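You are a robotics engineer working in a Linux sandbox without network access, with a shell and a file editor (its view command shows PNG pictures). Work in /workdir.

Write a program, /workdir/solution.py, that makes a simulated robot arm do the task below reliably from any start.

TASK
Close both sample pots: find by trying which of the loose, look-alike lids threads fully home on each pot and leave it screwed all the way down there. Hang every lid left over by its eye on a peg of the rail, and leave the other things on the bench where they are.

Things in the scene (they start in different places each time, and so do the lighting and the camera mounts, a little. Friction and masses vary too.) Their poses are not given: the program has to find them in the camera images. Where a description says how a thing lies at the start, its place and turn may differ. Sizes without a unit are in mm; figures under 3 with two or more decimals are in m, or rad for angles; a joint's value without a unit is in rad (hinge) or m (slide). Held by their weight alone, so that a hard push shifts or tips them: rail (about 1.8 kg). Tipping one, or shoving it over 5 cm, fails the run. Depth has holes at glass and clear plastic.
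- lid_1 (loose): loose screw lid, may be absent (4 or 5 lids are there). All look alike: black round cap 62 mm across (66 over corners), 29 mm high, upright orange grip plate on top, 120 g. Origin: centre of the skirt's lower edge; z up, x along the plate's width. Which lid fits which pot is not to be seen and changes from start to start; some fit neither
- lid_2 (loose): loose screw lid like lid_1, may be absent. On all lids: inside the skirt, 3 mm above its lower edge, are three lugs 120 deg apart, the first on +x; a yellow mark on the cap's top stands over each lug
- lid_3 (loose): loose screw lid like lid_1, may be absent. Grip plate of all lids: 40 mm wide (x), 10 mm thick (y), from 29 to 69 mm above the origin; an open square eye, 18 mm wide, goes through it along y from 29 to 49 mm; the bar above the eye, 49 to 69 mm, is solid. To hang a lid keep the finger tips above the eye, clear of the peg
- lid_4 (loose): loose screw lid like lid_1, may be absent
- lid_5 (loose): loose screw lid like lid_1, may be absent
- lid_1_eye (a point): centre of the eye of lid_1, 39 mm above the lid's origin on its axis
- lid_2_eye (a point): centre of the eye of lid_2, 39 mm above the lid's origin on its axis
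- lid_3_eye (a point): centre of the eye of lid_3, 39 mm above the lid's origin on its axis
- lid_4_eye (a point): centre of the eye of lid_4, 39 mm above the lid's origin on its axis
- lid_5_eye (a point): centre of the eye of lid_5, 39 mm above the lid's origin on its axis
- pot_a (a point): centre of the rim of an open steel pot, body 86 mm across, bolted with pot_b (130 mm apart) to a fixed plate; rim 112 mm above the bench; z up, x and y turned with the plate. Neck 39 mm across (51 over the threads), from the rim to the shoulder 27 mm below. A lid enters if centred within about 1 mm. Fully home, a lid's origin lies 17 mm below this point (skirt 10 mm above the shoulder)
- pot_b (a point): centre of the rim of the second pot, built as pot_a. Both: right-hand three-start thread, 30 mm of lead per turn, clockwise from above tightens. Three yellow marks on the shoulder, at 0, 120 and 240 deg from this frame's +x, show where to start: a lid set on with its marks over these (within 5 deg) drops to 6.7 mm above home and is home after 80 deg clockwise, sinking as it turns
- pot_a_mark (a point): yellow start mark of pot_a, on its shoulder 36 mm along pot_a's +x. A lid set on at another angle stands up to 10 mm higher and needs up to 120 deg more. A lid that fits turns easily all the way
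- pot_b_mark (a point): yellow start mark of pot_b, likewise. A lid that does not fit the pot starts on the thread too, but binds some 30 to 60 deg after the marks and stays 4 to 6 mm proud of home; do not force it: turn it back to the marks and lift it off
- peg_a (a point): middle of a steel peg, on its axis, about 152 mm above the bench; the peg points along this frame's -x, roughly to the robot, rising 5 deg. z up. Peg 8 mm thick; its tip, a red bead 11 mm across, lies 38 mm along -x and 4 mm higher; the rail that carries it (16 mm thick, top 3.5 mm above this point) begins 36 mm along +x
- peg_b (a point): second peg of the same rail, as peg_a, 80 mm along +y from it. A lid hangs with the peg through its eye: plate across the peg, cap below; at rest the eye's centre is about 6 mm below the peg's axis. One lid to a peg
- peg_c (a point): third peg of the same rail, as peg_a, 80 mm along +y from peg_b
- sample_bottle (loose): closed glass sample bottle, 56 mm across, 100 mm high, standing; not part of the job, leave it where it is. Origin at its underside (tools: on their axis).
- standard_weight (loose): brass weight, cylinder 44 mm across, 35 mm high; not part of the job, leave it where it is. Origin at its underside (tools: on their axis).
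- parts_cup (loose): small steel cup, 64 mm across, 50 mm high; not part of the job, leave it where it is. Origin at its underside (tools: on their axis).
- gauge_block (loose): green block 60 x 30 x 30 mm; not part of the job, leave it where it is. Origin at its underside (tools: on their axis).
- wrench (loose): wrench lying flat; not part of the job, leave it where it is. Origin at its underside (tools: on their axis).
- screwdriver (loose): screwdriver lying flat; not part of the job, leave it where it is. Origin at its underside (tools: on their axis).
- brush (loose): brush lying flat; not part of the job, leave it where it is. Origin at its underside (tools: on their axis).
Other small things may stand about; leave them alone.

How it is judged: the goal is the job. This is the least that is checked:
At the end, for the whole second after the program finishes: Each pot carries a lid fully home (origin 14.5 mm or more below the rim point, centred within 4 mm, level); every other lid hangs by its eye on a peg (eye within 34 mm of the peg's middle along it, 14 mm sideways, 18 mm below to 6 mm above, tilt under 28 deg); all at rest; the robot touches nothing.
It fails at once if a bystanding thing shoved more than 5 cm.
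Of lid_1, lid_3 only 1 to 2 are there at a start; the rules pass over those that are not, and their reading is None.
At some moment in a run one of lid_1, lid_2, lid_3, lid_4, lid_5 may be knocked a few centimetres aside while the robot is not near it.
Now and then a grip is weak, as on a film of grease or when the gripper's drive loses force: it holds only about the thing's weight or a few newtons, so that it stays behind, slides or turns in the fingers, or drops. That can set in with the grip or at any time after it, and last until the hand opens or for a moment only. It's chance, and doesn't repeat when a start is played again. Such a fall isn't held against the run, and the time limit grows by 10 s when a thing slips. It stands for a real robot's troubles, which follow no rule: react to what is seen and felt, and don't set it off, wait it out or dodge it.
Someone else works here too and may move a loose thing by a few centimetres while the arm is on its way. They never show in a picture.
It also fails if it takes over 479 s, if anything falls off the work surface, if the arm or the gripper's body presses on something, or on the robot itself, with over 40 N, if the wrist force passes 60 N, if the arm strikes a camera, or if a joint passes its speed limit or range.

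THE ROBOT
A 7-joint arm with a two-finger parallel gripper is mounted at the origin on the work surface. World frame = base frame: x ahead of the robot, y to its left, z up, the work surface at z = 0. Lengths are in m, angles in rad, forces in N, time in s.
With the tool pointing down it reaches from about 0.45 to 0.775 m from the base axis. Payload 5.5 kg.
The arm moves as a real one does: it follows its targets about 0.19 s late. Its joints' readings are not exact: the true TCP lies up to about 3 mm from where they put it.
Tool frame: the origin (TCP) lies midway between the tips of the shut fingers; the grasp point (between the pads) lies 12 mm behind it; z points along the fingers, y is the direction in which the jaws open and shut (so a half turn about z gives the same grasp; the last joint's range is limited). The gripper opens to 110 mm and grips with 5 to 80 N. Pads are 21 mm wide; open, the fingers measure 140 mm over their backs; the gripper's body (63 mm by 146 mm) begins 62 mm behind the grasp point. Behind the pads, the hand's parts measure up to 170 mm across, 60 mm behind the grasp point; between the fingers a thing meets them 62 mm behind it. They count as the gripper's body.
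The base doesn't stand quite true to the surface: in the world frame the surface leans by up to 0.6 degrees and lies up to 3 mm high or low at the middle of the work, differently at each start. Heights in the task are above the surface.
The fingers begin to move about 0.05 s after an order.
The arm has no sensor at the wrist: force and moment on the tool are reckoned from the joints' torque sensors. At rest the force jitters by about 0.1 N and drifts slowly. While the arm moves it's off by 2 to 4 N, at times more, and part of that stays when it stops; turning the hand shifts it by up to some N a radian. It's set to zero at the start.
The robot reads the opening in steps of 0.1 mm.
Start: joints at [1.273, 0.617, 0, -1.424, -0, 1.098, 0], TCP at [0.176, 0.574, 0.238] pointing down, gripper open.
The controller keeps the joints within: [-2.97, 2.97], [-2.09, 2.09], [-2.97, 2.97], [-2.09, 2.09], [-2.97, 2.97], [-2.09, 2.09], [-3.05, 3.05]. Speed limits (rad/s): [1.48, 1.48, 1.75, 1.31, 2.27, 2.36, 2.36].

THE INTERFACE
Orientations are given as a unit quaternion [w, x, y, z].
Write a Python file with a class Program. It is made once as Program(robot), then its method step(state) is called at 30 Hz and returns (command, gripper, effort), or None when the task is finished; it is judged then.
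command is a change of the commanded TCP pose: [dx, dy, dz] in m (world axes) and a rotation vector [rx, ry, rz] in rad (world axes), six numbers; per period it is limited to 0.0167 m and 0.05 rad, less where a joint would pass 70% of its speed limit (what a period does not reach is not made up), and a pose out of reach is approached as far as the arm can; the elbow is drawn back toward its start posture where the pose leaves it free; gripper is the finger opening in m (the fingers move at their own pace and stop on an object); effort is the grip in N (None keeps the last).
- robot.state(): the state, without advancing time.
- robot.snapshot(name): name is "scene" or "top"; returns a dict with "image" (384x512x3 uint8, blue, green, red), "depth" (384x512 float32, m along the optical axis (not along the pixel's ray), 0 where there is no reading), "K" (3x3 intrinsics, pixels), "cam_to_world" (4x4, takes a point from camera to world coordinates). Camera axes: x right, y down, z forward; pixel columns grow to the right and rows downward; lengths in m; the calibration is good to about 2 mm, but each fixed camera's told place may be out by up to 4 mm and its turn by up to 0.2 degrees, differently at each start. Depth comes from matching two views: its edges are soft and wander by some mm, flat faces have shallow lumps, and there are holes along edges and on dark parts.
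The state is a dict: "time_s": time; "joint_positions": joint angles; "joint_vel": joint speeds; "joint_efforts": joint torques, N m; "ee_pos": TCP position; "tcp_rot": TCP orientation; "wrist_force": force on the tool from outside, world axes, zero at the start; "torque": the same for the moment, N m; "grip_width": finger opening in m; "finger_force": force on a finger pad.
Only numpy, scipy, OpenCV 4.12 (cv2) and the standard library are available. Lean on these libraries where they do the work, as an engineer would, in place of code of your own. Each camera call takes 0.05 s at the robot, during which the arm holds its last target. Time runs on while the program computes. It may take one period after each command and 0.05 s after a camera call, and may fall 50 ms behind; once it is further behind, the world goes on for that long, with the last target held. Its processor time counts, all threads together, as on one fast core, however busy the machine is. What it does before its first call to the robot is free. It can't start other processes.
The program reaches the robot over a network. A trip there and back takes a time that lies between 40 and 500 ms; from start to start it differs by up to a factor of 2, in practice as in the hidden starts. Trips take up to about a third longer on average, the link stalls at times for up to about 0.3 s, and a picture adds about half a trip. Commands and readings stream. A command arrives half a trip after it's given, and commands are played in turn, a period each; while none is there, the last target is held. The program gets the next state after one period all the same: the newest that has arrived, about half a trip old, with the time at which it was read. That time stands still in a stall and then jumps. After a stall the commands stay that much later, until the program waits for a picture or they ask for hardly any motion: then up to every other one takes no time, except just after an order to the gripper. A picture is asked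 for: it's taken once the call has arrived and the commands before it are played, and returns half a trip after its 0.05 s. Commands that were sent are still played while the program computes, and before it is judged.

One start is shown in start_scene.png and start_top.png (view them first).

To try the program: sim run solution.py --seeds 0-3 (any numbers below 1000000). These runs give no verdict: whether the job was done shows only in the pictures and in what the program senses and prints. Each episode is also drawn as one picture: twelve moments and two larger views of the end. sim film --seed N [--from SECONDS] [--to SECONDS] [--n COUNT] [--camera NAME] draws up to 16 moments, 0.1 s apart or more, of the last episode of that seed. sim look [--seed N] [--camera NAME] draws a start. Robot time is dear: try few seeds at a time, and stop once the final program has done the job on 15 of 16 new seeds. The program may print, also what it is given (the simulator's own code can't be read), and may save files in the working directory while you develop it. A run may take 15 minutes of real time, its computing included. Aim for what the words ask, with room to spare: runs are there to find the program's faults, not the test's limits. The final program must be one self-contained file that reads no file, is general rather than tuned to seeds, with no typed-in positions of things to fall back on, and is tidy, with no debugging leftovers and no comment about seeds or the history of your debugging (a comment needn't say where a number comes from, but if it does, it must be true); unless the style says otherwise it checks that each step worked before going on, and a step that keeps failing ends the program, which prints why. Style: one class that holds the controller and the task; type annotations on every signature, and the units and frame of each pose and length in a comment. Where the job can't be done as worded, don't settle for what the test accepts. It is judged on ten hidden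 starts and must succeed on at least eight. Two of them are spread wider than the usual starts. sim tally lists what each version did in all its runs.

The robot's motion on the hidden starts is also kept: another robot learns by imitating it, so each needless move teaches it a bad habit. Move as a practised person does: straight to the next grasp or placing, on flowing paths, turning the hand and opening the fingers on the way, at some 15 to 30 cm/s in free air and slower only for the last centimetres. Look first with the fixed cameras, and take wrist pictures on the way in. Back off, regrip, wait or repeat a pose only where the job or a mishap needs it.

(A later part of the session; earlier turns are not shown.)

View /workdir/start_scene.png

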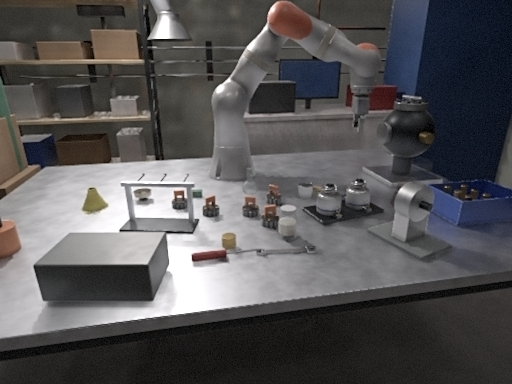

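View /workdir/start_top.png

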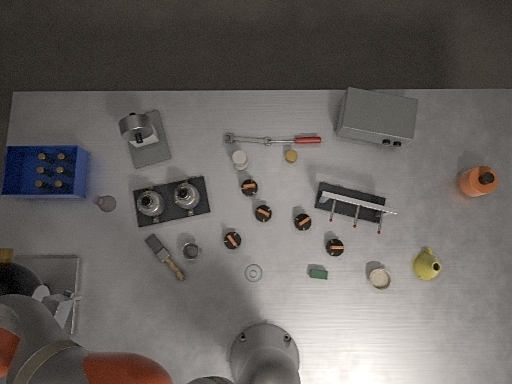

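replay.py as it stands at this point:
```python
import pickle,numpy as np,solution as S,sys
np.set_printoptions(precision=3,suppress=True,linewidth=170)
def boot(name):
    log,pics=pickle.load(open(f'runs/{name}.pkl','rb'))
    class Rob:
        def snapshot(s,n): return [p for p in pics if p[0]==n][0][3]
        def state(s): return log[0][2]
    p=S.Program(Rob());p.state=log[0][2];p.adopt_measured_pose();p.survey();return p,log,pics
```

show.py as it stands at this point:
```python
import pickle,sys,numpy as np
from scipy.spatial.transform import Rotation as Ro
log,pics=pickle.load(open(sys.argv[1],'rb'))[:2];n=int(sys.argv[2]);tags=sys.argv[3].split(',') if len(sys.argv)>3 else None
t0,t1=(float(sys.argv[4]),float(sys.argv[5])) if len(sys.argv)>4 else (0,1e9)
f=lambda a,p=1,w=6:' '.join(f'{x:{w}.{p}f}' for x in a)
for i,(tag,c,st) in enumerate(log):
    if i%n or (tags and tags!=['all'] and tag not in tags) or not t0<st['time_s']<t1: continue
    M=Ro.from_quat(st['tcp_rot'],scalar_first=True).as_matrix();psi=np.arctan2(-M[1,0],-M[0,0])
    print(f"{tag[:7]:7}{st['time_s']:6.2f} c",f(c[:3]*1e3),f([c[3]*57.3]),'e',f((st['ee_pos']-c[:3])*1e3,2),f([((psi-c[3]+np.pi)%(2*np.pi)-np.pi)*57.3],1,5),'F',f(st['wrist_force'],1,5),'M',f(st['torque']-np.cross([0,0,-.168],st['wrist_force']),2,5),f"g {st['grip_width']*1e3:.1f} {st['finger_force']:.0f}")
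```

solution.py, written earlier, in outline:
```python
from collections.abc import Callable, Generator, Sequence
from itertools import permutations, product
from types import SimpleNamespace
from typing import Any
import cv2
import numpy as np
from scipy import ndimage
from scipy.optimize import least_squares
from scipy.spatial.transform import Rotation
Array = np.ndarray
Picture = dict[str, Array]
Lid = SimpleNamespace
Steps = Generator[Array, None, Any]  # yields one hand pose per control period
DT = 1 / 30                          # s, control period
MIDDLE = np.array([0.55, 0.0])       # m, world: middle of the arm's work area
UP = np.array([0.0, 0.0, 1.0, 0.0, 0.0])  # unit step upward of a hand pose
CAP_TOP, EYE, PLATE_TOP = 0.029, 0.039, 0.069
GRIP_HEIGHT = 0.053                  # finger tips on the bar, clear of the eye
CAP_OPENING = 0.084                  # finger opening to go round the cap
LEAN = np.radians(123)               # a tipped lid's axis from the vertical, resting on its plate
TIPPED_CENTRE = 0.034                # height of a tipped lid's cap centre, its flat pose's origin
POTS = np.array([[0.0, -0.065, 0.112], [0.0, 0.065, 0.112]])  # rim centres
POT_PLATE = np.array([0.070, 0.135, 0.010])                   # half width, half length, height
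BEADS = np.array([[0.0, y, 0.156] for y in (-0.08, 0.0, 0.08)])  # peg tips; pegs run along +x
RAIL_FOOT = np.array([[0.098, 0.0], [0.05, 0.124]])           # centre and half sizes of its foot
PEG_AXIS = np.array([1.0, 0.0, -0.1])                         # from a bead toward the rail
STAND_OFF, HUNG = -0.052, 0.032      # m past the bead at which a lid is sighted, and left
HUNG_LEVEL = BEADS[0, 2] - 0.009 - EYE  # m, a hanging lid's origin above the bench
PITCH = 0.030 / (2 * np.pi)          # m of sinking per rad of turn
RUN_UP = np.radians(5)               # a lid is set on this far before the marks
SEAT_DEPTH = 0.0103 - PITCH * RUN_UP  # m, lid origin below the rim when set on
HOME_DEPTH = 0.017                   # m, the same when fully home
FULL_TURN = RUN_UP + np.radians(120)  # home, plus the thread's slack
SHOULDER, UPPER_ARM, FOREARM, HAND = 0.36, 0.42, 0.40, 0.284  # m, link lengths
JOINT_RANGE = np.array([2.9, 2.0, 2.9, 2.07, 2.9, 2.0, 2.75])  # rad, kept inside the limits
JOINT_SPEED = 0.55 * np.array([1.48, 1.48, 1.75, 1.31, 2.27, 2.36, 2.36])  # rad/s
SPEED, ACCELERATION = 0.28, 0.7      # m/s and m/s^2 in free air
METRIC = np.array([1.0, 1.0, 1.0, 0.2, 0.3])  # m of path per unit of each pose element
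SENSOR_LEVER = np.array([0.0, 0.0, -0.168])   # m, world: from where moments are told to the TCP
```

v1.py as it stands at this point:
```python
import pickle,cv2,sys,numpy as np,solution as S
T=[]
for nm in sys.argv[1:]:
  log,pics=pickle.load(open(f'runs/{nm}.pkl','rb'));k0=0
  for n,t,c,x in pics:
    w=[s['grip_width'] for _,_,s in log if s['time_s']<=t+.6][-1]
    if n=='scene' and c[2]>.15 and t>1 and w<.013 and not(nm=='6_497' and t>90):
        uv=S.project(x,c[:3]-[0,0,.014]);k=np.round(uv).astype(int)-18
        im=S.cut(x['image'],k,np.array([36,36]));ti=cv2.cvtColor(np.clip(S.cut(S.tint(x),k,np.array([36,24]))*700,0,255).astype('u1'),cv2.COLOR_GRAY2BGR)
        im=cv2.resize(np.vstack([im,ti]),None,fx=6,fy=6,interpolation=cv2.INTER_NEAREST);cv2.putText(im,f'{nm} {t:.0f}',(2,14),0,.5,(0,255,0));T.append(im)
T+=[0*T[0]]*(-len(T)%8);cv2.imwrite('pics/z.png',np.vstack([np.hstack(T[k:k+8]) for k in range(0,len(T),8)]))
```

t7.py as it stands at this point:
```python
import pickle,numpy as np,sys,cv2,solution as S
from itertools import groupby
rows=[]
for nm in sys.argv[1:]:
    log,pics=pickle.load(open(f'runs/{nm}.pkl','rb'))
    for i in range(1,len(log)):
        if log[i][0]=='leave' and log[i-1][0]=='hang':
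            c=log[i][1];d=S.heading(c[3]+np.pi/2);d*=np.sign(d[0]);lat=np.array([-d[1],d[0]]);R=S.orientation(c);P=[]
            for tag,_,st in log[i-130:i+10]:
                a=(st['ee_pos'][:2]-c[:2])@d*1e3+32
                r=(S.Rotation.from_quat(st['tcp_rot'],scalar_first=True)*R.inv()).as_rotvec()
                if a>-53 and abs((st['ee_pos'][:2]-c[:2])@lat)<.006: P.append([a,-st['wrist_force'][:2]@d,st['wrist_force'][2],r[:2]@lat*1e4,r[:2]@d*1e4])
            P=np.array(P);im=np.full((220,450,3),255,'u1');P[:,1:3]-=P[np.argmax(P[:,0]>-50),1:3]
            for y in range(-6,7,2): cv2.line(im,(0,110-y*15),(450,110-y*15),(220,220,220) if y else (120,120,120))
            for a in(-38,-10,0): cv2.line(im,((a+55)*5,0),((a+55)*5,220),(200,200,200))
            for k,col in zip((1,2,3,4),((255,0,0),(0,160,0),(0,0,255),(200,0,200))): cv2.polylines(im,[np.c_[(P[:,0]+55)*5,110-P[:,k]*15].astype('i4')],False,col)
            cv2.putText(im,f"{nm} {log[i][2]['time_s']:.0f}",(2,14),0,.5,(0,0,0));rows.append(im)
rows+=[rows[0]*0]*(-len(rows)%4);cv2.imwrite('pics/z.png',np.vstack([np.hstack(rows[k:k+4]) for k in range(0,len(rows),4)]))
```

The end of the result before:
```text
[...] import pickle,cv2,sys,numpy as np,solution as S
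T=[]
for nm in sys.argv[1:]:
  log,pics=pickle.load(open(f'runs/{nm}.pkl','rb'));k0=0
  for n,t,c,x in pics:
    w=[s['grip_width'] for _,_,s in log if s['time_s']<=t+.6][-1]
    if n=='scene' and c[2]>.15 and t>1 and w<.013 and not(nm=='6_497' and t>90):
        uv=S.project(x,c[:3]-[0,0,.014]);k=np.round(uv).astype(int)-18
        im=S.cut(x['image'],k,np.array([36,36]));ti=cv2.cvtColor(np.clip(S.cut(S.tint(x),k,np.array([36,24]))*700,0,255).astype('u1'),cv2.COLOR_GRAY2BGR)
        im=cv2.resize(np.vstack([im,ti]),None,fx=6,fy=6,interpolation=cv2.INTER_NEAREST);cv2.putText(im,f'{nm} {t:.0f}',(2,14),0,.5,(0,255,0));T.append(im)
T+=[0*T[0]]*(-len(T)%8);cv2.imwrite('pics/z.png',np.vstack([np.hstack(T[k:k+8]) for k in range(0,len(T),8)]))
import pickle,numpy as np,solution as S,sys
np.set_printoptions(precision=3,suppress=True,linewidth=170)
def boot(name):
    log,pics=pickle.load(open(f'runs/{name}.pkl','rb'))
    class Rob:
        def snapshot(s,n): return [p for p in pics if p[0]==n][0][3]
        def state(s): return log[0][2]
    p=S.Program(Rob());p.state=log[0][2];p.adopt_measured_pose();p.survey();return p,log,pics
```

```bash
cd /workdir && python3 t7.py 9_542 7_499 8_497 10_556 && cp pics/z.png pics/z1.png; python3 - <<'E'
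import pickle,numpy as np,solution as S
log,pics=pickle.load(open('runs/9_542.pkl','rb'))
for tag,c,st in log:
    if 41.5<st['time_s']<44.6:
        r=(S.Rotation.from_quat(st['tcp_rot'],scalar_first=True)*S.orientation(c).inv()).as_rotvec()
        print(f"{st['time_s']:.2f}",(c[:3]*1e3).round(1),(st['ee_pos']*1e3).round(1),np.round(st['wrist_force'],1),(r*1e4).round(1))
E
```

View /workdir/pics/z1.png

```text
41.95 [ 443.4 -400.8  175. ] [ 442.1 -401.2  174.3] [-2.2  1.5 -1.1] [ 0.1  0.8 -0.8]
41.98 [ 444.6 -400.5  175.6] [ 442.1 -401.2  174.3] [-2.2  1.5 -1.1] [ 0.1  0.9 -0.8]
42.02 [ 445.7 -400.2  176.2] [ 442.1 -401.2  174.3] [-2.2  1.6 -1.2] [ 0.3  0.7 -0.1]
42.06 [ 446.8 -399.9  176.8] [ 442.1 -401.2  174.3] [-2.2  1.5 -1.2] [0.4 0.7 0.1]
42.09 [ 447.5 -399.7  177.1] [ 442.1 -401.2  174.3] [-2.2  1.5 -1.3] [0.4 0.6 0.1]
42.12 [ 447.9 -399.6  177.3] [ 442.1 -401.2  174.3] [-2.2  1.5 -1.2] [0.1 0.4 0. ]
42.16 [ 448.8 -399.6  177.2] [ 442.1 -401.2  174.3] [-2.2  1.5 -1.3] [ 0.4  0.7 -0. ]
42.19 [ 449.7 -399.6  177.2] [ 442.1 -401.2  174.3] [-2.2  1.5 -1.3] [0.2 0.5 0.2]
42.23 [ 450.7 -399.5  177.1] [ 442.1 -401.2  174.3] [-2.2  1.5 -1.2] [0.4 0.7 0.2]
42.25 [ 451.6 -399.5  177. ] [ 442.1 -401.2  174.3] [-2.2  1.5 -1.3] [0.3 0.7 0.1]
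42.29 [ 452.5 -399.5  176.9] [ 442.1 -401.2  174.3] [-2.2  1.5 -1.2] [0.5 0.7 0.1]
42.33 [ 453.5 -399.4  176.8] [ 442.1 -401.1  174.3] [-2.4  1.5 -1.3] [0.8 1.2 0.4]
42.36 [ 454.4 -399.4  176.7] [ 442.3 -401.1  174.4] [-2.5  1.4 -1.4] [0.9 1.3 0.7]
42.38 [ 455.3 -399.4  176.6] [ 442.4 -401.   174.4] [-2.8  1.3 -1.6] [0.9 1.4 0.3]
42.42 [ 456.  -399.4  176.5] [ 442.8 -401.   174.7] [-2.5  1.5 -1.7] [ 0.6  0.9 -0.2]
42.44 [ 456.3 -399.3  176.5] [ 443.1 -400.9  174.8] [-2.6  1.4 -1.6] [0.7 0.9 0.3]
42.48 [ 456.8 -399.3  176.4] [ 443.6 -400.7  175.1] [-2.7  1.1 -1.6] [ 0.9  1.3 -0.1]
42.52 [ 457.7 -399.3  176.3] [ 444.6 -400.5  175.6] [-2.7  1.2 -1.7] [ 0.6  0.9 -0.4]
42.55 [ 458.2 -399.3  176.3] [ 445.1 -400.3  175.9] [-2.8  1.2 -1.4] [ 0.4  0.7 -0.1]
42.58 [ 458.9 -399.3  176.2] [ 445.8 -400.2  176.2] [-2.9  1.1 -1.4] [ 0.4  0.5 -0.1]
42.62 [ 459.6 -399.2  176.2] [ 446.5 -400.   176.5] [-2.9  1.  -1.7] [0.3 0.4 0.1]
42.66 [ 460.5 -399.2  176.1] [ 447.5 -399.9  176.7] [-2.7  1.2 -1.9] [0.  0.3 0.1]
42.69 [ 461.3 -399.2  176. ] [ 448.3 -399.8  176.8] [-2.6  1.  -2. ] [-0.   0.3 -0. ]
42.72 [ 461.9 -399.2  175.9] [ 448.9 -399.7  176.8] [-2.6  1.1 -2. ] [0.1 0.3 0. ]
42.75 [ 462.7 -399.1  175.8] [ 449.8 -399.7  176.8] [-2.6  1.  -1.9] [ 0.   0.3 -0.1]
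42.79 [ 463.7 -399.1  175.7] [ 450.9 -399.6  176.8] [-2.6  1.3 -1.8] [0.1 0.2 0.1]
42.82 [ 464.5 -399.1  175.7] [ 451.5 -399.6  176.8] [-2.6  1.6 -1.6] [ 0.3  0.6 -0. ]
42.86 [ 465.4 -399.   175.6] [ 452.6 -399.5  176.7] [-2.4  1.3 -1.4] [0.2 0.5 0.1]
42.89 [ 466.3 -399.   175.5] [ 453.5 -399.5  176.7] [-2.4  1.3 -1.5] [0.1 0.3 0.3]
42.92 [ 467.1 -399.   175.4] [ 454.2 -399.4  176.6] [-2.7  1.  -1.6] [0.2 0.4 0.3]
42.96 [ 467.8 -399.   175.3] [ 454.9 -399.4  176.6] [-2.8  1.  -1.6] [0.1 0.3 0.3]
42.98 [ 468.4 -398.9  175.3] [ 455.4 -399.4  176.5] [-2.7  1.2 -1.5] [0.2 0.5 0.4]
43.02 [ 469.  -398.9  175.2] [ 456.1 -399.4  176.4] [-2.9  1.2 -1.6] [0.2 0.6 0.1]
43.05 [ 469.7 -398.9  175.1] [ 456.8 -399.3  176.4] [-2.9  1.1 -1.4] [0.3 0.4 0.2]
43.08 [ 470.4 -398.9  175.1] [ 457.5 -399.3  176.3] [-3.1  1.  -1.3] [0.2 0.6 0.2]
43.12 [ 471.3 -398.8  175. ] [ 458.3 -399.3  176.2] [-2.9  1.  -1.2] [0.4 0.6 0.1]
43.15 [ 471.8 -398.8  174.9] [ 458.9 -399.3  176.2] [-2.7  0.8 -1.3] [0.3 0.7 0.1]
43.18 [ 472.5 -398.8  174.8] [ 459.6 -399.2  176.1] [-3.2  1.1 -1.6] [0.3 0.6 0.1]
43.23 [ 473.4 -398.8  174.8] [ 460.5 -399.2  176. ] [-4.3  1.  -2.5] [ 1.1  2.1 -0.1]
43.26 [ 474.1 -398.7  174.7] [ 461.2 -399.1  175.9] [-4.8  1.1 -3.4] [ 2.1  3.9 -0.3]
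43.28 [ 474.7 -398.7  174.6] [ 461.7 -399.1  175.8] [-4.8  1.  -3.8] [ 2.7  5.1 -0.5]
43.30 [ 475.1 -398.7  174.6] [ 462.1 -399.1  175.7] [-4.6  0.8 -3.9] [ 2.6  5.6 -1. ]
43.35 [ 476.  -398.7  174.5] [ 463.3 -399.1  175.6] [-4.5  1.2 -4.6] [ 2.7  5.9 -1.2]
43.38 [ 476.9 -398.7  174.4] [ 464.2 -399.   175.5] [-4.5  1.2 -4.9] [ 2.8  5.8 -1. ]
43.42 [ 477.8 -398.6  174.3] [ 465.2 -399.   175.3] [-4.4  1.2 -5.3] [ 3.   5.9 -0.9]
43.46 [ 478.8 -398.6  174.2] [ 466.  -399.   175.3] [-4.4  1.2 -5. ] [ 3.3  5.8 -0.6]
43.49 [ 478.2 -398.6  174.3] [ 466.7 -398.9  175.2] [-4.1  1.5 -4.7] [ 3.5  5.7 -0.4]
43.52 [ 477.2 -398.6  174.4] [ 467.4 -398.9  175.1] [-4.2  1.5 -4.1] [ 3.4  5.2 -0.4]
43.55 [ 475.3 -398.7  174.6] [ 468.  -398.9  175.1] [-4.3  1.4 -4. ] [ 3.   4.7 -0.3]
43.58 [ 472.6 -398.8  174.8] [ 468.6 -398.9  175. ] [-4.1  1.4 -3.5] [ 2.6  4.4 -0.3]
43.62 [ 469.3 -398.9  175.2] [ 469.7 -398.8  175. ] [-4.   1.3 -2.9] [2.1 3.2 0.1]
43.66 [ 466.  -399.   175.5] [ 470.4 -398.8  174.9] [-4.   1.4 -2.4] [ 1.7  2.9 -0.2]
43.69 [ 462.7 -399.1  175.8] [ 471.2 -398.8  174.9] [-3.9  1.4 -2. ] [ 1.5  2.6 -0.1]
43.73 [ 459.4 -399.2  176.2] [ 471.9 -398.8  174.8] [-3.9  1.5 -1.7] [ 1.   1.7 -0.1]
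43.75 [ 456.1 -399.4  176.5] [ 472.4 -398.8  174.8] [-4.1  1.7 -1.4] [1.1 1.4 0.3]
43.79 [ 452.7 -399.5  176.8] [ 473.3 -398.8  174.7] [-3.8  1.4 -1.3] [0.6 1.1 0.1]
43.83 [ 449.4 -399.6  177.2] [ 474.  -398.7  174.6] [-3.7  1.3 -1.5] [0.5 0.9 0.1]
43.85 [ 446.4 -399.7  177.5] [ 474.5 -398.7  174.6] [-3.9  1.4 -1.3] [ 0.2  0.6 -0. ]
43.88 [ 444.2 -399.7  177.7] [ 475.1 -398.7  174.5] [-3.7  1.3 -1.5] [ 0.2  0.8 -0. ]
43.88 [ 442.8 -399.8  177.9] [ 475.1 -398.7  174.5] [-3.7  1.3 -1.5] [ 0.2  0.8 -0. ]
43.88 [ 442.1 -399.8  177.9] [ 475.1 -398.7  174.5] [-3.7  1.3 -1.5] [ 0.2  0.8 -0. ]
43.88 [ 441.9 -399.8  178. ] [ 475.1 -398.7  174.5] [-3.7  1.3 -1.5] [ 0.2  0.8 -0. ]
44.02 [ 441.9 -399.8  178.6] [ 476.4 -398.7  174.4] [-2.   0.7 -1.5] [-0.1 -1.   1.9]
44.06 [ 441.9 -399.8  179.5] [ 475.3 -398.6  174.4] [-1.5  0.7 -2. ] [1.3 0.4 2.3]
44.09 [ 441.9 -399.8  181.1] [ 473.9 -398.7  174.6] [-1.2  0.7 -2.2] [ 0.9 -0.3  2.5]
44.12 [ 441.9 -399.8  182.8] [ 472.4 -398.7  174.8] [-1.1  0.5 -2.5] [ 0.8 -0.   2.3]
44.16 [ 441.9 -399.8  184.5] [ 469.9 -398.9  175. ] [-1.4  0.6 -5.6] [0.6 0.7 1.1]
44.18 [ 441.9 -399.8  186.1] [ 468.5 -398.9  175.1] [-1.   0.9 -6.8] [1.  1.6 0.2]
44.23 [ 441.9 -399.8  187.8] [ 466.7 -399.   175.2] [-0.1  1.3 -8.2] [ 2.2  2.4 -0.1]
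44.25 [ 441.9 -399.8  189.5] [ 465.6 -398.9  175.3] [ 0.4  1.1 -8.6] [3.1 2.7 0.5]
44.29 [ 441.9 -399.8  191.4] [ 463.4 -399.   175.5] [-1.7  1.2 -4.7] [3.8 3.1 1.6]
44.33 [ 441.9 -399.8  194. ] [ 461.3 -399.1  175.8] [-1.6  1.1 -2.9] [2.7 2.  1.7]
44.35 [ 441.9 -399.8  197.4] [ 459.6 -399.2  176. ] [-1.9  0.8 -2.5] [1.7 1.1 1.8]
44.39 [ 441.9 -399.7  201.3] [ 456.4 -399.3  176.4] [-2.2  0.4 -2.1] [  0.9   0.7 -55.1]
44.42 [ 441.9 -399.5  206. ] [ 453.8 -399.5  176.7] [-2.5  0.8 -2.3] [   0.4    0.6 -136.5]
44.45 [ 442.  -398.8  211.3] [ 451.9 -399.5  176.9] [-2.6  0.7 -2.6] [   0.5    1.  -234.9]
44.49 [ 442.2 -397.5  217.3] [ 449.1 -399.7  177.2] [-2.6  0.6 -2.6] [   0.4    1.3 -353.3]
44.50 [ 442.4 -395.4  223.6] [ 448.6 -399.7  177.2] [-2.6  0.6 -2.5] [ 4.000e-01  1.400e+00 -4.923e+02]
44.55 [ 442.9 -392.2  230.2] [ 446.2 -399.8  177.6] [-2.6  0.9 -2.5] [ 4.000e-01  1.700e+00 -6.527e+02]
44.58 [ 443.4 -388.1  235.9] [ 445.  -399.8  177.9] [-2.8  0.7 -2.5] [ 6.000e-01  1.800e+00 -8.146e+02]
```

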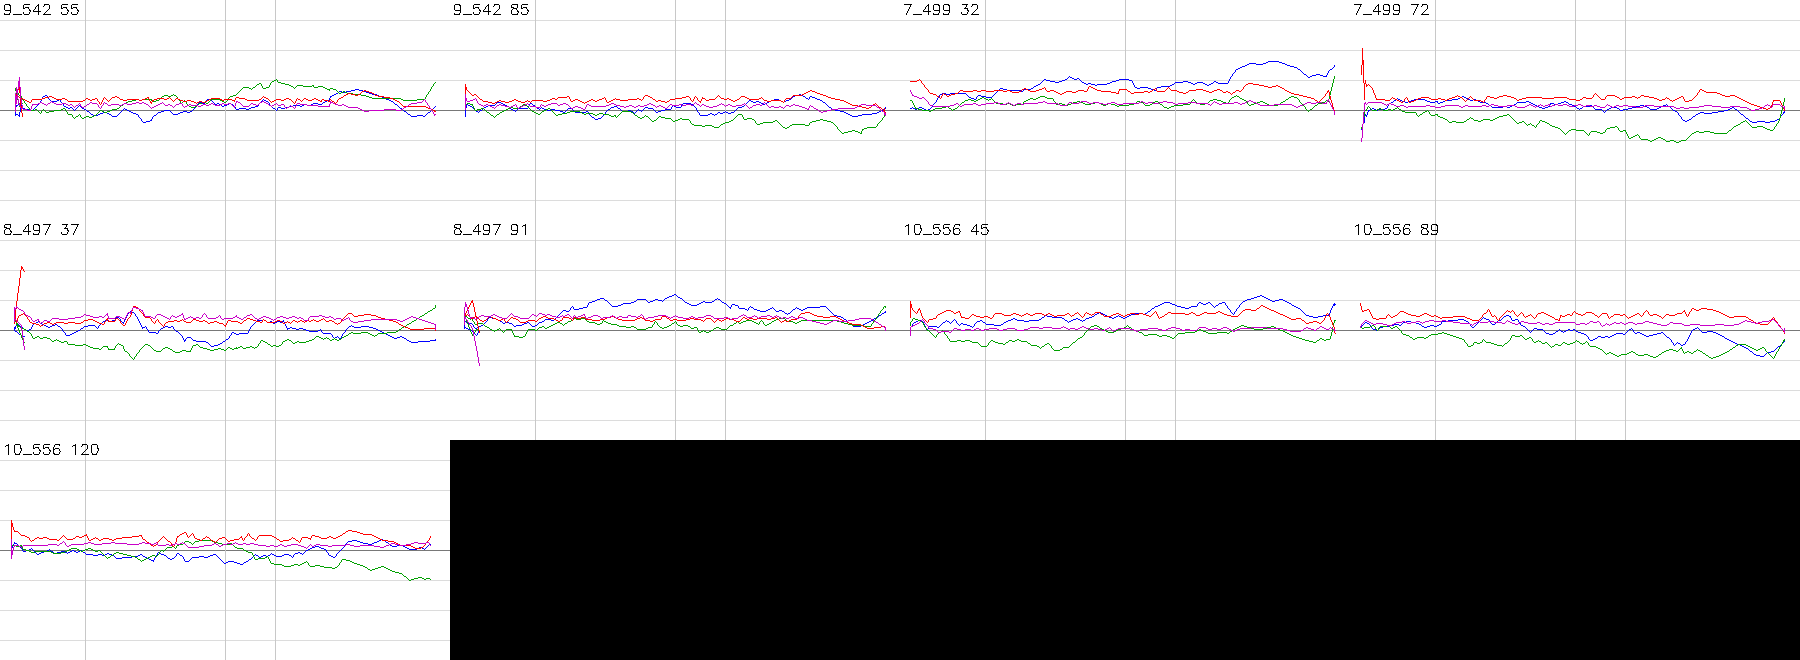

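```bash
cd /workdir && cat > t9.py <<'E'
from replay import *
from solution import *
for nm in sys.argv[1:]:
    p,log,pics=boot(nm);print(nm)
    for n,t,c,x in pics:
        if n=='top':
            r=find_rail(x,p.bench)
            print(round(t),round(azimuth(c),2),None if r is None else (own_frame(p.rail,place(p.bench,r,BEADS))-own_frame(p.rail,place(p.bench,p.rail,BEADS))).ravel().round(4)*1e3)
E
python3 t9.py 9_542 7_499 8_497 10_556; python3 v1.py 9_542 7_499 8_497 10_556
```

View /workdir/pics/z.png

```text
   0.0 s  4 lids found
9_542
0 1.27 [0. 0. 0. 0. 0. 0.]
19 0.46 [-0.  -0.3 -0.2 -0.3 -0.3 -0.3]
47 0.28 [ 0.5 -0.2  0.2 -0.2 -0.1 -0.2]
55 -0.65 None
85 -0.54 None
   0.0 s  4 lids found
7_499
0 1.27 [0. 0. 0. 0. 0. 0.]
32 -0.6 None
49 0.5 None
72 -0.47 None
   0.0 s  4 lids found
8_497
0 1.27 [0. 0. 0. 0. 0. 0.]
38 -0.78 [ 64.2 -68.1  32.4 -74.7   0.5 -81.3]
44 0.46 [ 2.2 -0.2  0.8 -0.2 -0.6 -0.2]
62 0.54 [ 1.5  1.9  0.5  1.9 -0.4  1.9]
91 -0.69 None
   0.0 s  5 lids found
10_556
0 1.27 [0. 0. 0. 0. 0. 0.]
17 -0.37 None
45 -0.29 None
67 0.58 [ 0.4  0.6 -1.2  0.6 -2.7  0.6]
89 -0.52 None
105 0.38 [ 0.1  0.5 -1.3  0.5 -2.7  0.5]
```

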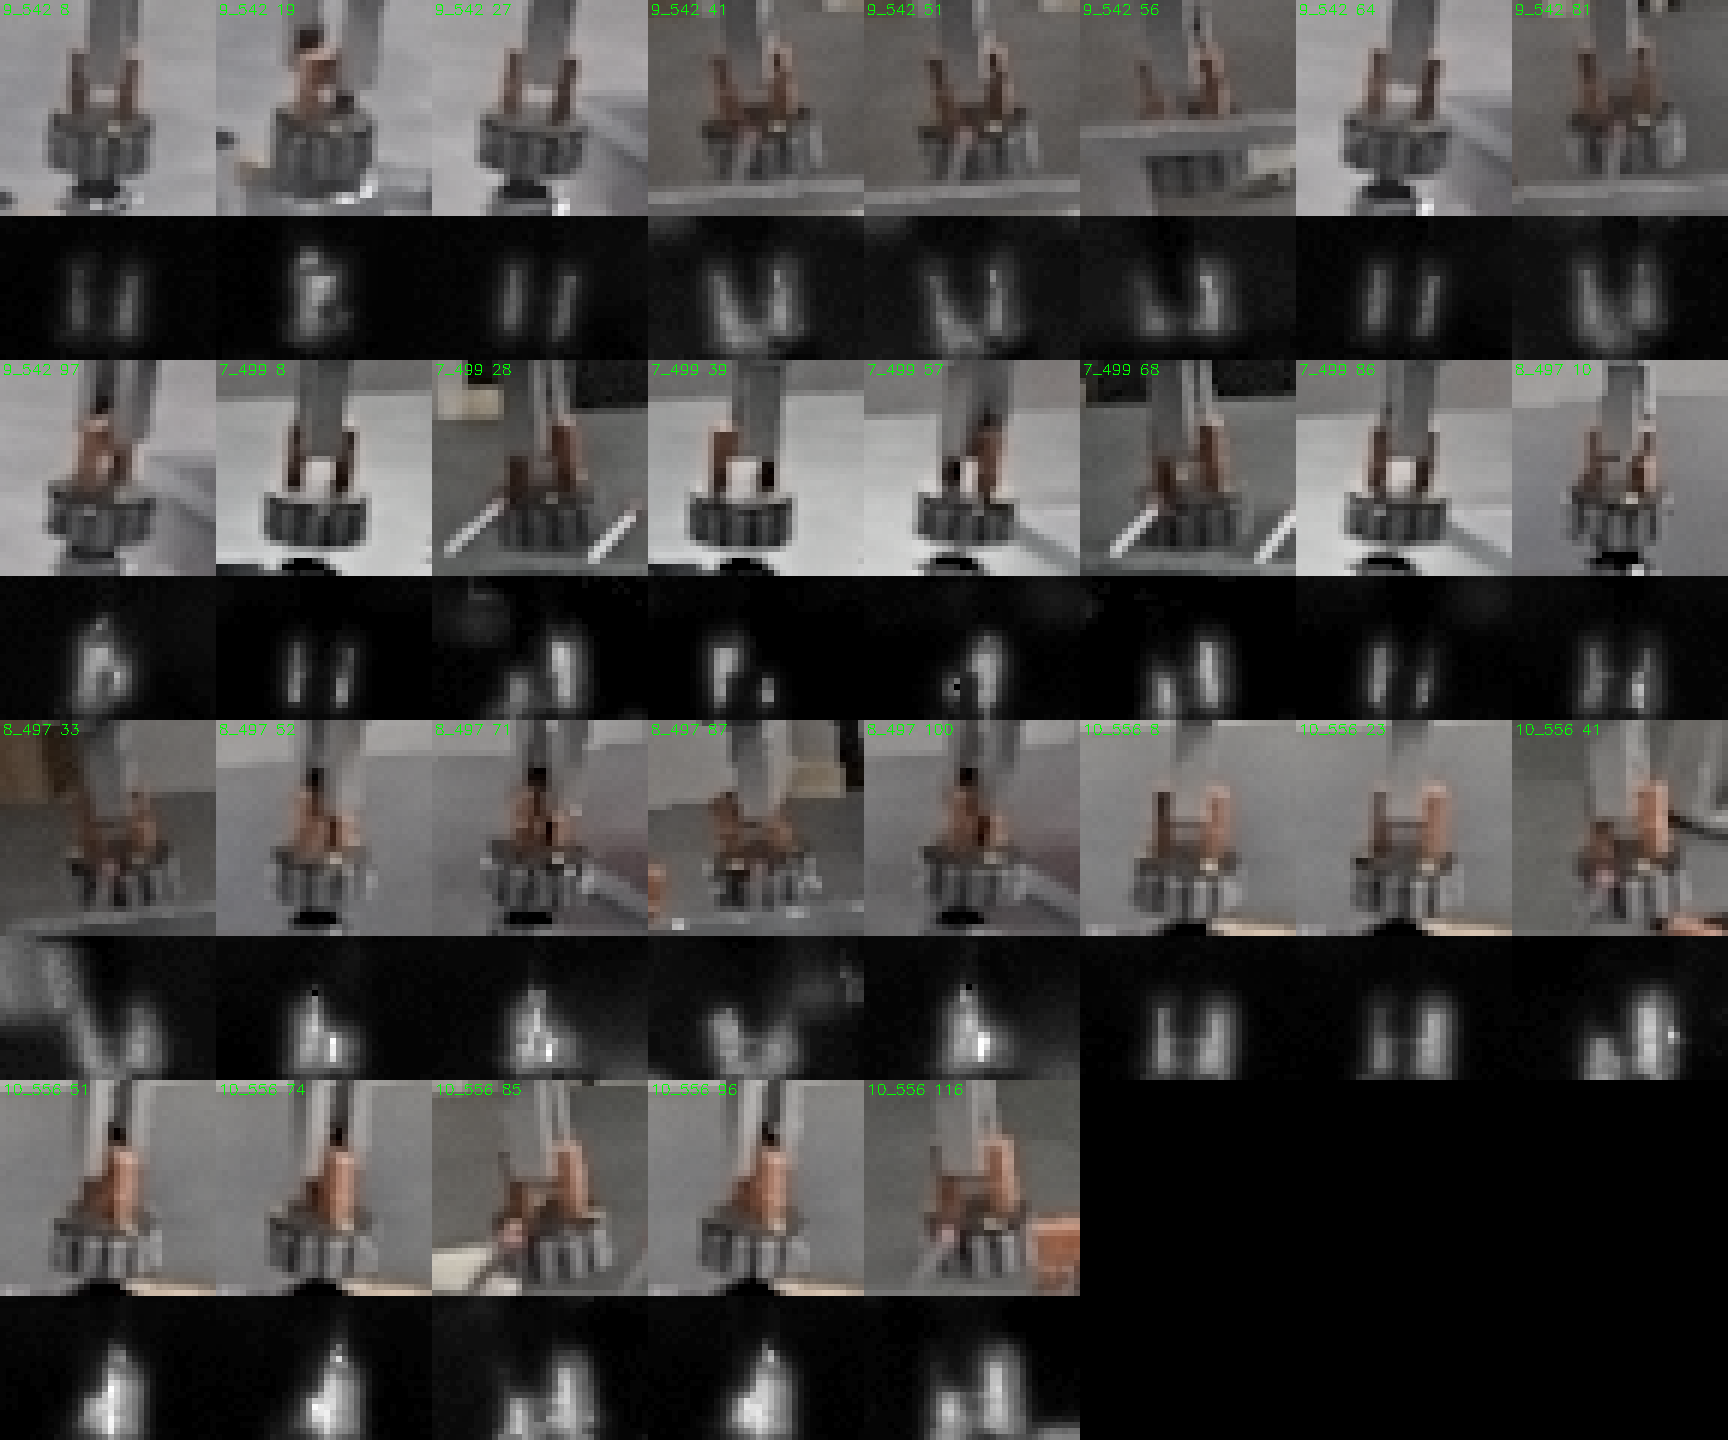

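```bash
cd /workdir && python3 show.py runs/7_499.pkl 4 all 39.5 49; ls runs
```

```text
bring_t 39.63 c  521.4  288.1  183.8   80.6 e  -0.09  -0.21   1.57   0.0 F   0.7   0.9  -0.3 M -0.19  0.14  0.02 g 9.9 20
bring_t 39.77 c  521.7  289.0  174.0   80.6 e  -0.35  -1.07  11.33   0.0 F   0.6   1.0  -0.3 M -0.20  0.12  0.00 g 9.9 20
bring_t 39.85 c  521.9  289.7  166.8   80.6 e  -0.57  -1.70  18.58   0.0 F   0.6   1.0  -0.4 M -0.18  0.12  0.01 g 9.9 20
seat    40.04 c  521.9  289.8  165.4   80.6 e  -0.52  -1.68  18.93  -0.0 F   0.8   0.9   0.6 M -0.20  0.15  0.03 g 9.9 20
seat    40.17 c  521.9  289.8  165.4   80.6 e  -0.47  -1.42  15.55  -0.0 F   0.7   1.3   0.8 M -0.30  0.16  0.01 g 9.9 20
seat    40.31 c  521.9  289.8  165.4   80.6 e  -0.27  -0.89  10.05   0.0 F   0.2   1.5  -0.3 M -0.26  0.06 -0.04 g 9.9 20
seat    40.43 c  521.9  289.8  165.4   80.6 e  -0.17  -0.41   4.21   0.0 F  -0.0   2.2  -0.5 M -0.40  0.06 -0.09 g 9.7 40
seat    40.56 c  521.9  289.8  165.4   80.6 e  -0.11  -0.15   1.27   0.0 F   0.4   1.8  -0.1 M -0.35  0.10 -0.04 g 9.7 40
seat    40.69 c  521.9  289.8  165.4   80.6 e  -0.06  -0.06   0.30  -0.0 F   0.5   1.9   0.2 M -0.38  0.12 -0.04 g 9.7 40
seat    40.83 c  521.9  289.8  164.7   80.6 e  -0.04  -0.02   0.71   0.0 F   0.5   2.0   0.1 M -0.40  0.12 -0.03 g 9.7 40
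seat    40.98 c  521.9  289.8  164.1   80.6 e  -0.03  -0.03   1.31  -0.0 F   0.7   2.0   0.2 M -0.38  0.15 -0.02 g 9.7 40
seat    41.11 c  521.9  289.8  163.6   80.6 e  -0.04  -0.01   1.80  -0.0 F   0.6   2.0   0.1 M -0.38  0.13 -0.03 g 9.7 40
seat    41.23 c  521.9  289.8  163.5   80.6 e  -0.03  -0.01   1.80   0.0 F   0.6   2.0   0.3 M -0.39  0.15 -0.03 g 9.7 40
seat    41.37 c  521.9  289.8  163.0   80.6 e  -0.04  -0.01   1.80   0.0 F   0.5   2.0   0.4 M -0.39  0.14 -0.05 g 9.7 40
seat    41.50 c  521.9  289.8  162.4   80.6 e  -0.03  -0.01   1.80   0.0 F   0.4   2.1   0.5 M -0.41  0.11 -0.06 g 9.7 40
seat    41.63 c  521.9  289.8  162.0   80.6 e  -0.04  -0.02   1.80  -0.0 F   0.3   2.2   0.3 M -0.43  0.11 -0.06 g 9.7 40
seat    41.77 c  521.9  289.8  161.7   80.6 e  -0.02  -0.02   1.80  -0.0 F   0.3   2.1   0.6 M -0.44  0.12 -0.06 g 9.7 40
seat    41.90 c  521.9  289.8  161.3   80.6 e  -0.03  -0.01   1.80   0.0 F   0.2   2.1   0.5 M -0.41  0.09 -0.06 g 9.7 40
seat    42.04 c  521.9  289.8  160.8   80.6 e  -0.04  -0.01   1.80   0.0 F   0.3   2.4   0.5 M -0.46  0.11 -0.06 g 9.7 40
seat    42.17 c  521.9  289.8  160.3   80.6 e  -0.03  -0.02   1.80  -0.0 F   0.4   2.1   0.5 M -0.41  0.11 -0.05 g 9.7 40
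seat    42.30 c  521.9  289.8  160.0   80.6 e  -0.04  -0.02   1.80  -0.0 F   0.3   2.1   0.6 M -0.44  0.11 -0.05 g 9.7 40
seat    42.44 c  521.9  289.8  159.5   80.6 e  -0.02  -0.02   1.80  -0.0 F   0.2   2.1   0.6 M -0.43  0.09 -0.05 g 9.7 40
seat    42.58 c  521.9  289.8  158.9   80.6 e  -0.04  -0.01   1.74   0.0 F   0.3   2.3   0.3 M -0.44  0.09 -0.07 g 9.7 40
seat    42.71 c  521.9  289.8  158.4   80.6 e  -0.03  -0.02   1.80  -0.0 F   0.1   2.3   0.2 M -0.43  0.07 -0.07 g 9.7 40
seat    42.84 c  521.9  289.8  157.9   80.6 e  -0.01  -0.00   1.80   0.0 F   0.1   2.0   0.3 M -0.36  0.02 -0.07 g 9.7 40
seat    42.98 c  522.1  289.8  157.5   80.6 e  -0.12  -0.00   1.79   0.0 F   0.4   2.3   0.3 M -0.37  0.00 -0.07 g 9.7 40
seat    43.09 c  522.2  289.8  157.0   80.6 e  -0.24  -0.04   1.80  -0.0 F   0.6   2.4   0.5 M -0.34 -0.06 -0.09 g 9.7 40
seat    43.23 c  522.4  289.9  156.5   80.6 e  -0.36  -0.03   1.80  -0.0 F   0.7   2.7   0.4 M -0.35 -0.09 -0.09 g 9.7 40
seat    43.37 c  522.4  289.9  156.0   80.6 e  -0.34  -0.04   1.80   0.0 F   0.7   2.6   0.2 M -0.34 -0.07 -0.10 g 9.7 40
seat    43.51 c  522.4  289.9  155.5   80.6 e  -0.20  -0.01   1.80   0.0 F   0.6   2.5   0.1 M -0.36 -0.01 -0.07 g 9.7 40
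seat    43.62 c  522.4  289.9  155.1   80.6 e  -0.09  -0.02   1.80  -0.0 F   0.3   2.3  -0.2 M -0.35  0.01 -0.08 g 9.7 40
seat    43.77 c  522.4  289.9  154.5   80.6 e  -0.05  -0.03   1.80   0.0 F   0.3   1.9  -0.4 M -0.31  0.04 -0.05 g 9.7 40
seat    43.91 c  522.4  289.9  154.0   80.6 e  -0.02  -0.01   1.80  -0.0 F   0.4   1.8  -0.2 M -0.31  0.07 -0.04 g 9.7 40
seat    44.03 c  522.4  289.9  153.5   80.6 e  -0.04  -0.04   1.80  -0.0 F   0.3   1.7   0.0 M -0.29  0.04 -0.04 g 9.7 40
seat    44.17 c  522.4  289.9  153.2   80.6 e   0.06   0.03   1.80   0.0 F   0.5   1.9   3.3 M -0.26  0.12 -0.05 g 9.7 40
screw   44.30 c  522.4  289.9  154.2   79.5 e   0.16   0.11   0.36   1.0 F   0.6   2.2   7.8 M -0.19  0.18 -0.06 g 9.7 40
screw   44.44 c  522.5  289.9  153.9   75.3 e   0.20   0.21   0.42   5.3 F  -0.3   1.8  15.4 M -0.24  0.26 -0.10 g 9.7 40
screw   44.57 c  522.5  289.8  154.2   71.1 e   0.22   0.30   0.01   9.5 F  -1.0   1.3  21.6 M -0.21  0.35 -0.11 g 9.7 40
screw   44.68 c  522.6  289.8  153.6   66.9 e   0.07   0.29   0.73  13.4 F  -0.2   2.1  12.6 M -0.15  0.25 -0.05 g 9.7 40
screw   44.83 c  522.7  289.8  152.9   62.7 e  -0.05   0.21   1.37  15.2 F   0.1   1.6   7.2 M -0.07  0.15 -0.04 g 9.7 40
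screw   44.98 c  522.7  289.9  152.6   58.5 e  -0.13   0.09   1.53  15.2 F   0.8   0.8   3.4 M  0.02  0.13  0.02 g 9.7 40
screw   45.11 c  522.8  290.0  152.3   54.3 e  -0.14  -0.07   1.58  15.4 F   0.3   0.5   2.6 M  0.09 -0.03 -0.02 g 9.7 40
screw   45.23 c  522.9  290.1  151.9   50.1 e  -0.14  -0.19   1.57  15.7 F   0.4   0.9   4.6 M  0.09 -0.05 -0.03 g 9.7 40
screw   45.38 c  523.0  290.3  151.6   45.9 e  -0.11  -0.26   1.52  15.4 F   2.0   1.5   5.5 M  0.09  0.05  0.03 g 9.7 40
screw   45.50 c  523.1  290.4  151.2   41.7 e  -0.06  -0.31   1.57  15.7 F   3.1   1.7   3.8 M  0.16 -0.16  0.02 g 9.7 40
screw   45.64 c  523.3  290.6  150.8   37.5 e  -0.14  -0.44   1.57  15.4 F   2.7   1.0   2.8 M  0.17 -0.34  0.01 g 9.7 40
screw   45.77 c  523.6  290.8  150.5   33.3 e  -0.22  -0.54   1.60  15.7 F   3.0  -1.1   3.1 M  0.27 -0.42  0.08 g 9.7 40
screw   45.89 c  524.0  291.0  150.1   29.1 e  -0.46  -0.67   1.62  15.9 F   2.1  -0.7   2.9 M  0.15 -0.58  0.01 g 9.7 40
screw   46.03 c  524.4  291.2  149.7   24.9 e  -0.66  -0.69   1.61  15.7 F   1.8  -0.6   2.5 M  0.14 -0.80 -0.01 g 9.7 40
screw   46.16 c  524.9  291.4  149.4   20.7 e  -0.93  -0.67   1.64  15.9 F   2.4  -0.5   2.3 M  0.11 -0.92 -0.00 g 9.7 40
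screw   46.29 c  525.6  291.6  149.0   16.5 e  -1.21  -0.70   1.65  15.9 F   2.7  -1.3   2.1 M -0.03 -1.00  0.02 g 9.7 40
screw   46.43 c  526.1  291.7  148.5   12.3 e  -1.53  -0.75   1.60  15.6 F   1.8  -2.3   3.2 M -0.05 -0.88  0.06 g 9.7 40
screw   46.58 c  526.7  291.7  148.2    8.1 e  -1.41  -0.66   1.59  15.4 F   2.2  -4.4   2.8 M -0.14 -0.99  0.10 g 9.7 40
screw   46.71 c  527.3  291.8  147.8    3.9 e  -1.51  -0.56   1.58  15.4 F   1.2  -4.5   3.1 M -0.24 -0.94  0.11 g 9.7 40
screw   46.83 c  527.8  291.7  147.5   -0.3 e  -1.58  -0.48   1.58  15.6 F   0.7  -5.2   4.3 M -0.38 -0.84  0.11 g 9.7 40
screw   46.97 c  528.2  291.6  147.3   -4.5 e  -1.52  -0.32   1.42  15.6 F  -0.3  -5.9   5.2 M -0.49 -0.85  0.13 g 9.7 40
screw   47.10 c  528.7  291.4  147.3   -8.7 e  -1.47  -0.22   1.01  15.6 F  -1.2  -7.0   4.7 M -0.71 -0.86  0.16 g 9.9 40
screw   47.24 c  529.2  291.2  147.3  -12.9 e  -1.56  -0.12   0.54  15.4 F  -4.8  -9.4   8.2 M -0.87 -0.71  0.21 g 9.9 40
screw   47.37 c  529.5  290.9  147.3  -17.1 e  -1.41  -0.03   0.38  15.6 F  -6.1 -12.1  11.8 M -0.97 -0.65  0.33 g 9.9 40
screw   47.51 c  529.8  290.5  147.3  -21.3 e  -1.29   0.04   0.29  15.4 F  -8.4 -13.5  14.9 M -1.00 -0.45  0.39 g 9.9 40
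screw   47.64 c  530.0  290.2  147.3  -25.5 e  -1.12   0.10   0.26  15.4 F  -9.5 -14.3  15.3 M -1.00 -0.37  0.44 g 9.9 41
screw   47.77 c  530.1  289.9  147.3  -29.7 e  -0.92   0.12   0.24  15.6 F  -9.7 -13.5  16.3 M -1.15 -0.26  0.39 g 9.9 41
screw   47.90 c  530.2  289.6  147.3  -33.9 e  -0.71   0.17   0.25  15.6 F -10.3 -12.8  16.8 M -1.22 -0.17  0.36 g 9.9 41
screw   48.03 c  530.3  289.2  147.3  -38.1 e  -0.54   0.35   0.23  15.6 F  -5.7  -3.3  11.9 M -0.65 -0.37  0.24 g 10.2 20
screw   48.17 c  530.4  289.0  147.3  -42.3 e  -0.38   0.52   0.19  15.6 F  -7.8  -7.5  11.1 M -0.68 -0.42  0.41 g 10.3 20
screw   48.31 c  530.6  288.8  147.3  -44.4 e  -0.51   0.20   0.11  13.3 F  -8.6  -8.5   9.9 M -0.84 -0.51  0.54 g 10.4 20
leave   48.44 c  530.6  288.8  147.3  -44.4 e  -0.53  -0.25   0.05   9.1 F  -8.4  -9.7   8.3 M -0.97 -0.53  0.63 g 10.7 21
take    48.56 c  530.6  288.8  147.9  -44.4 e  -0.50  -0.61  -0.63   5.4 F  -9.0 -11.3   7.2 M -0.96 -0.55  0.74 g 11.3 22
0.pkl
10_556.pkl
1_499.pkl
2_542.pkl
3_542.pkl
4_499.pkl
5_556.pkl
6_497.pkl
7_499.pkl
8_497.pkl
9_542.pkl
```

```bash
cd /workdir && cat > t10.py <<'E'
import pickle,numpy as np,sys,cv2,solution as S
rows=[]
for nm in sys.argv[1:]:
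    log,pics=pickle.load(open(f'runs/{nm}.pkl','rb'))
    for i in range(1,len(log)):
        if log[i][0]=='screw' and log[i-1][0]=='seat':
            j=i
            while log[j][0]=='screw': j+=1
            if j-i<70: continue
            c=log[i][1];P=[];d=S.heading(S.azimuth(c));lat=np.array([-d[1],d[0]])
            for tag,_,st in log[i-60:j]:
                z=S.Rotation.from_quat(st['tcp_rot'],scalar_first=True).as_matrix()[:2,2]
                F=st['wrist_force'];M=st['torque']-np.cross([0,0,-.168],F);m=np.array([-M[1],M[0]]);e=st['ee_pos'][:2]-c[:2]
                P.append([z@d*1e3,z@lat*1e3,m@d*3,m@lat*3,e@d*1e3,e@lat*1e3,F[2]/5])
            P=np.array(P);im=np.full((330,440,3),255,'u1');P[:,2:4]-=P[0,2:4]
            for y in range(-5,6): cv2.line(im,(0,165-y*30),(450,165-y*30),(220,220,220) if y else (120,120,120))
            for k,(col,w) in enumerate((((255,0,0),2),((0,0,255),2),((255,0,0),1),((0,0,255),1),((255,200,100),1),((150,150,255),1),((0,160,0),1))): cv2.polylines(im,[np.c_[np.arange(len(P))*2,165-P[:,k]*30].astype('i4')],False,col,w)
            cv2.putText(im,f"{nm} {log[i][2]['time_s']:.0f}",(2,14),0,.5,(0,0,0));rows.append(im)
rows+=[rows[0]*0]*(-len(rows)%4);cv2.imwrite('pics/z.png',np.vstack([np.hstack(rows[k:k+4]) for k in range(0,len(rows),4)]))
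E
python3 t10.py 9_542 7_499 8_497 10_556
```

View /workdir/pics/z.png

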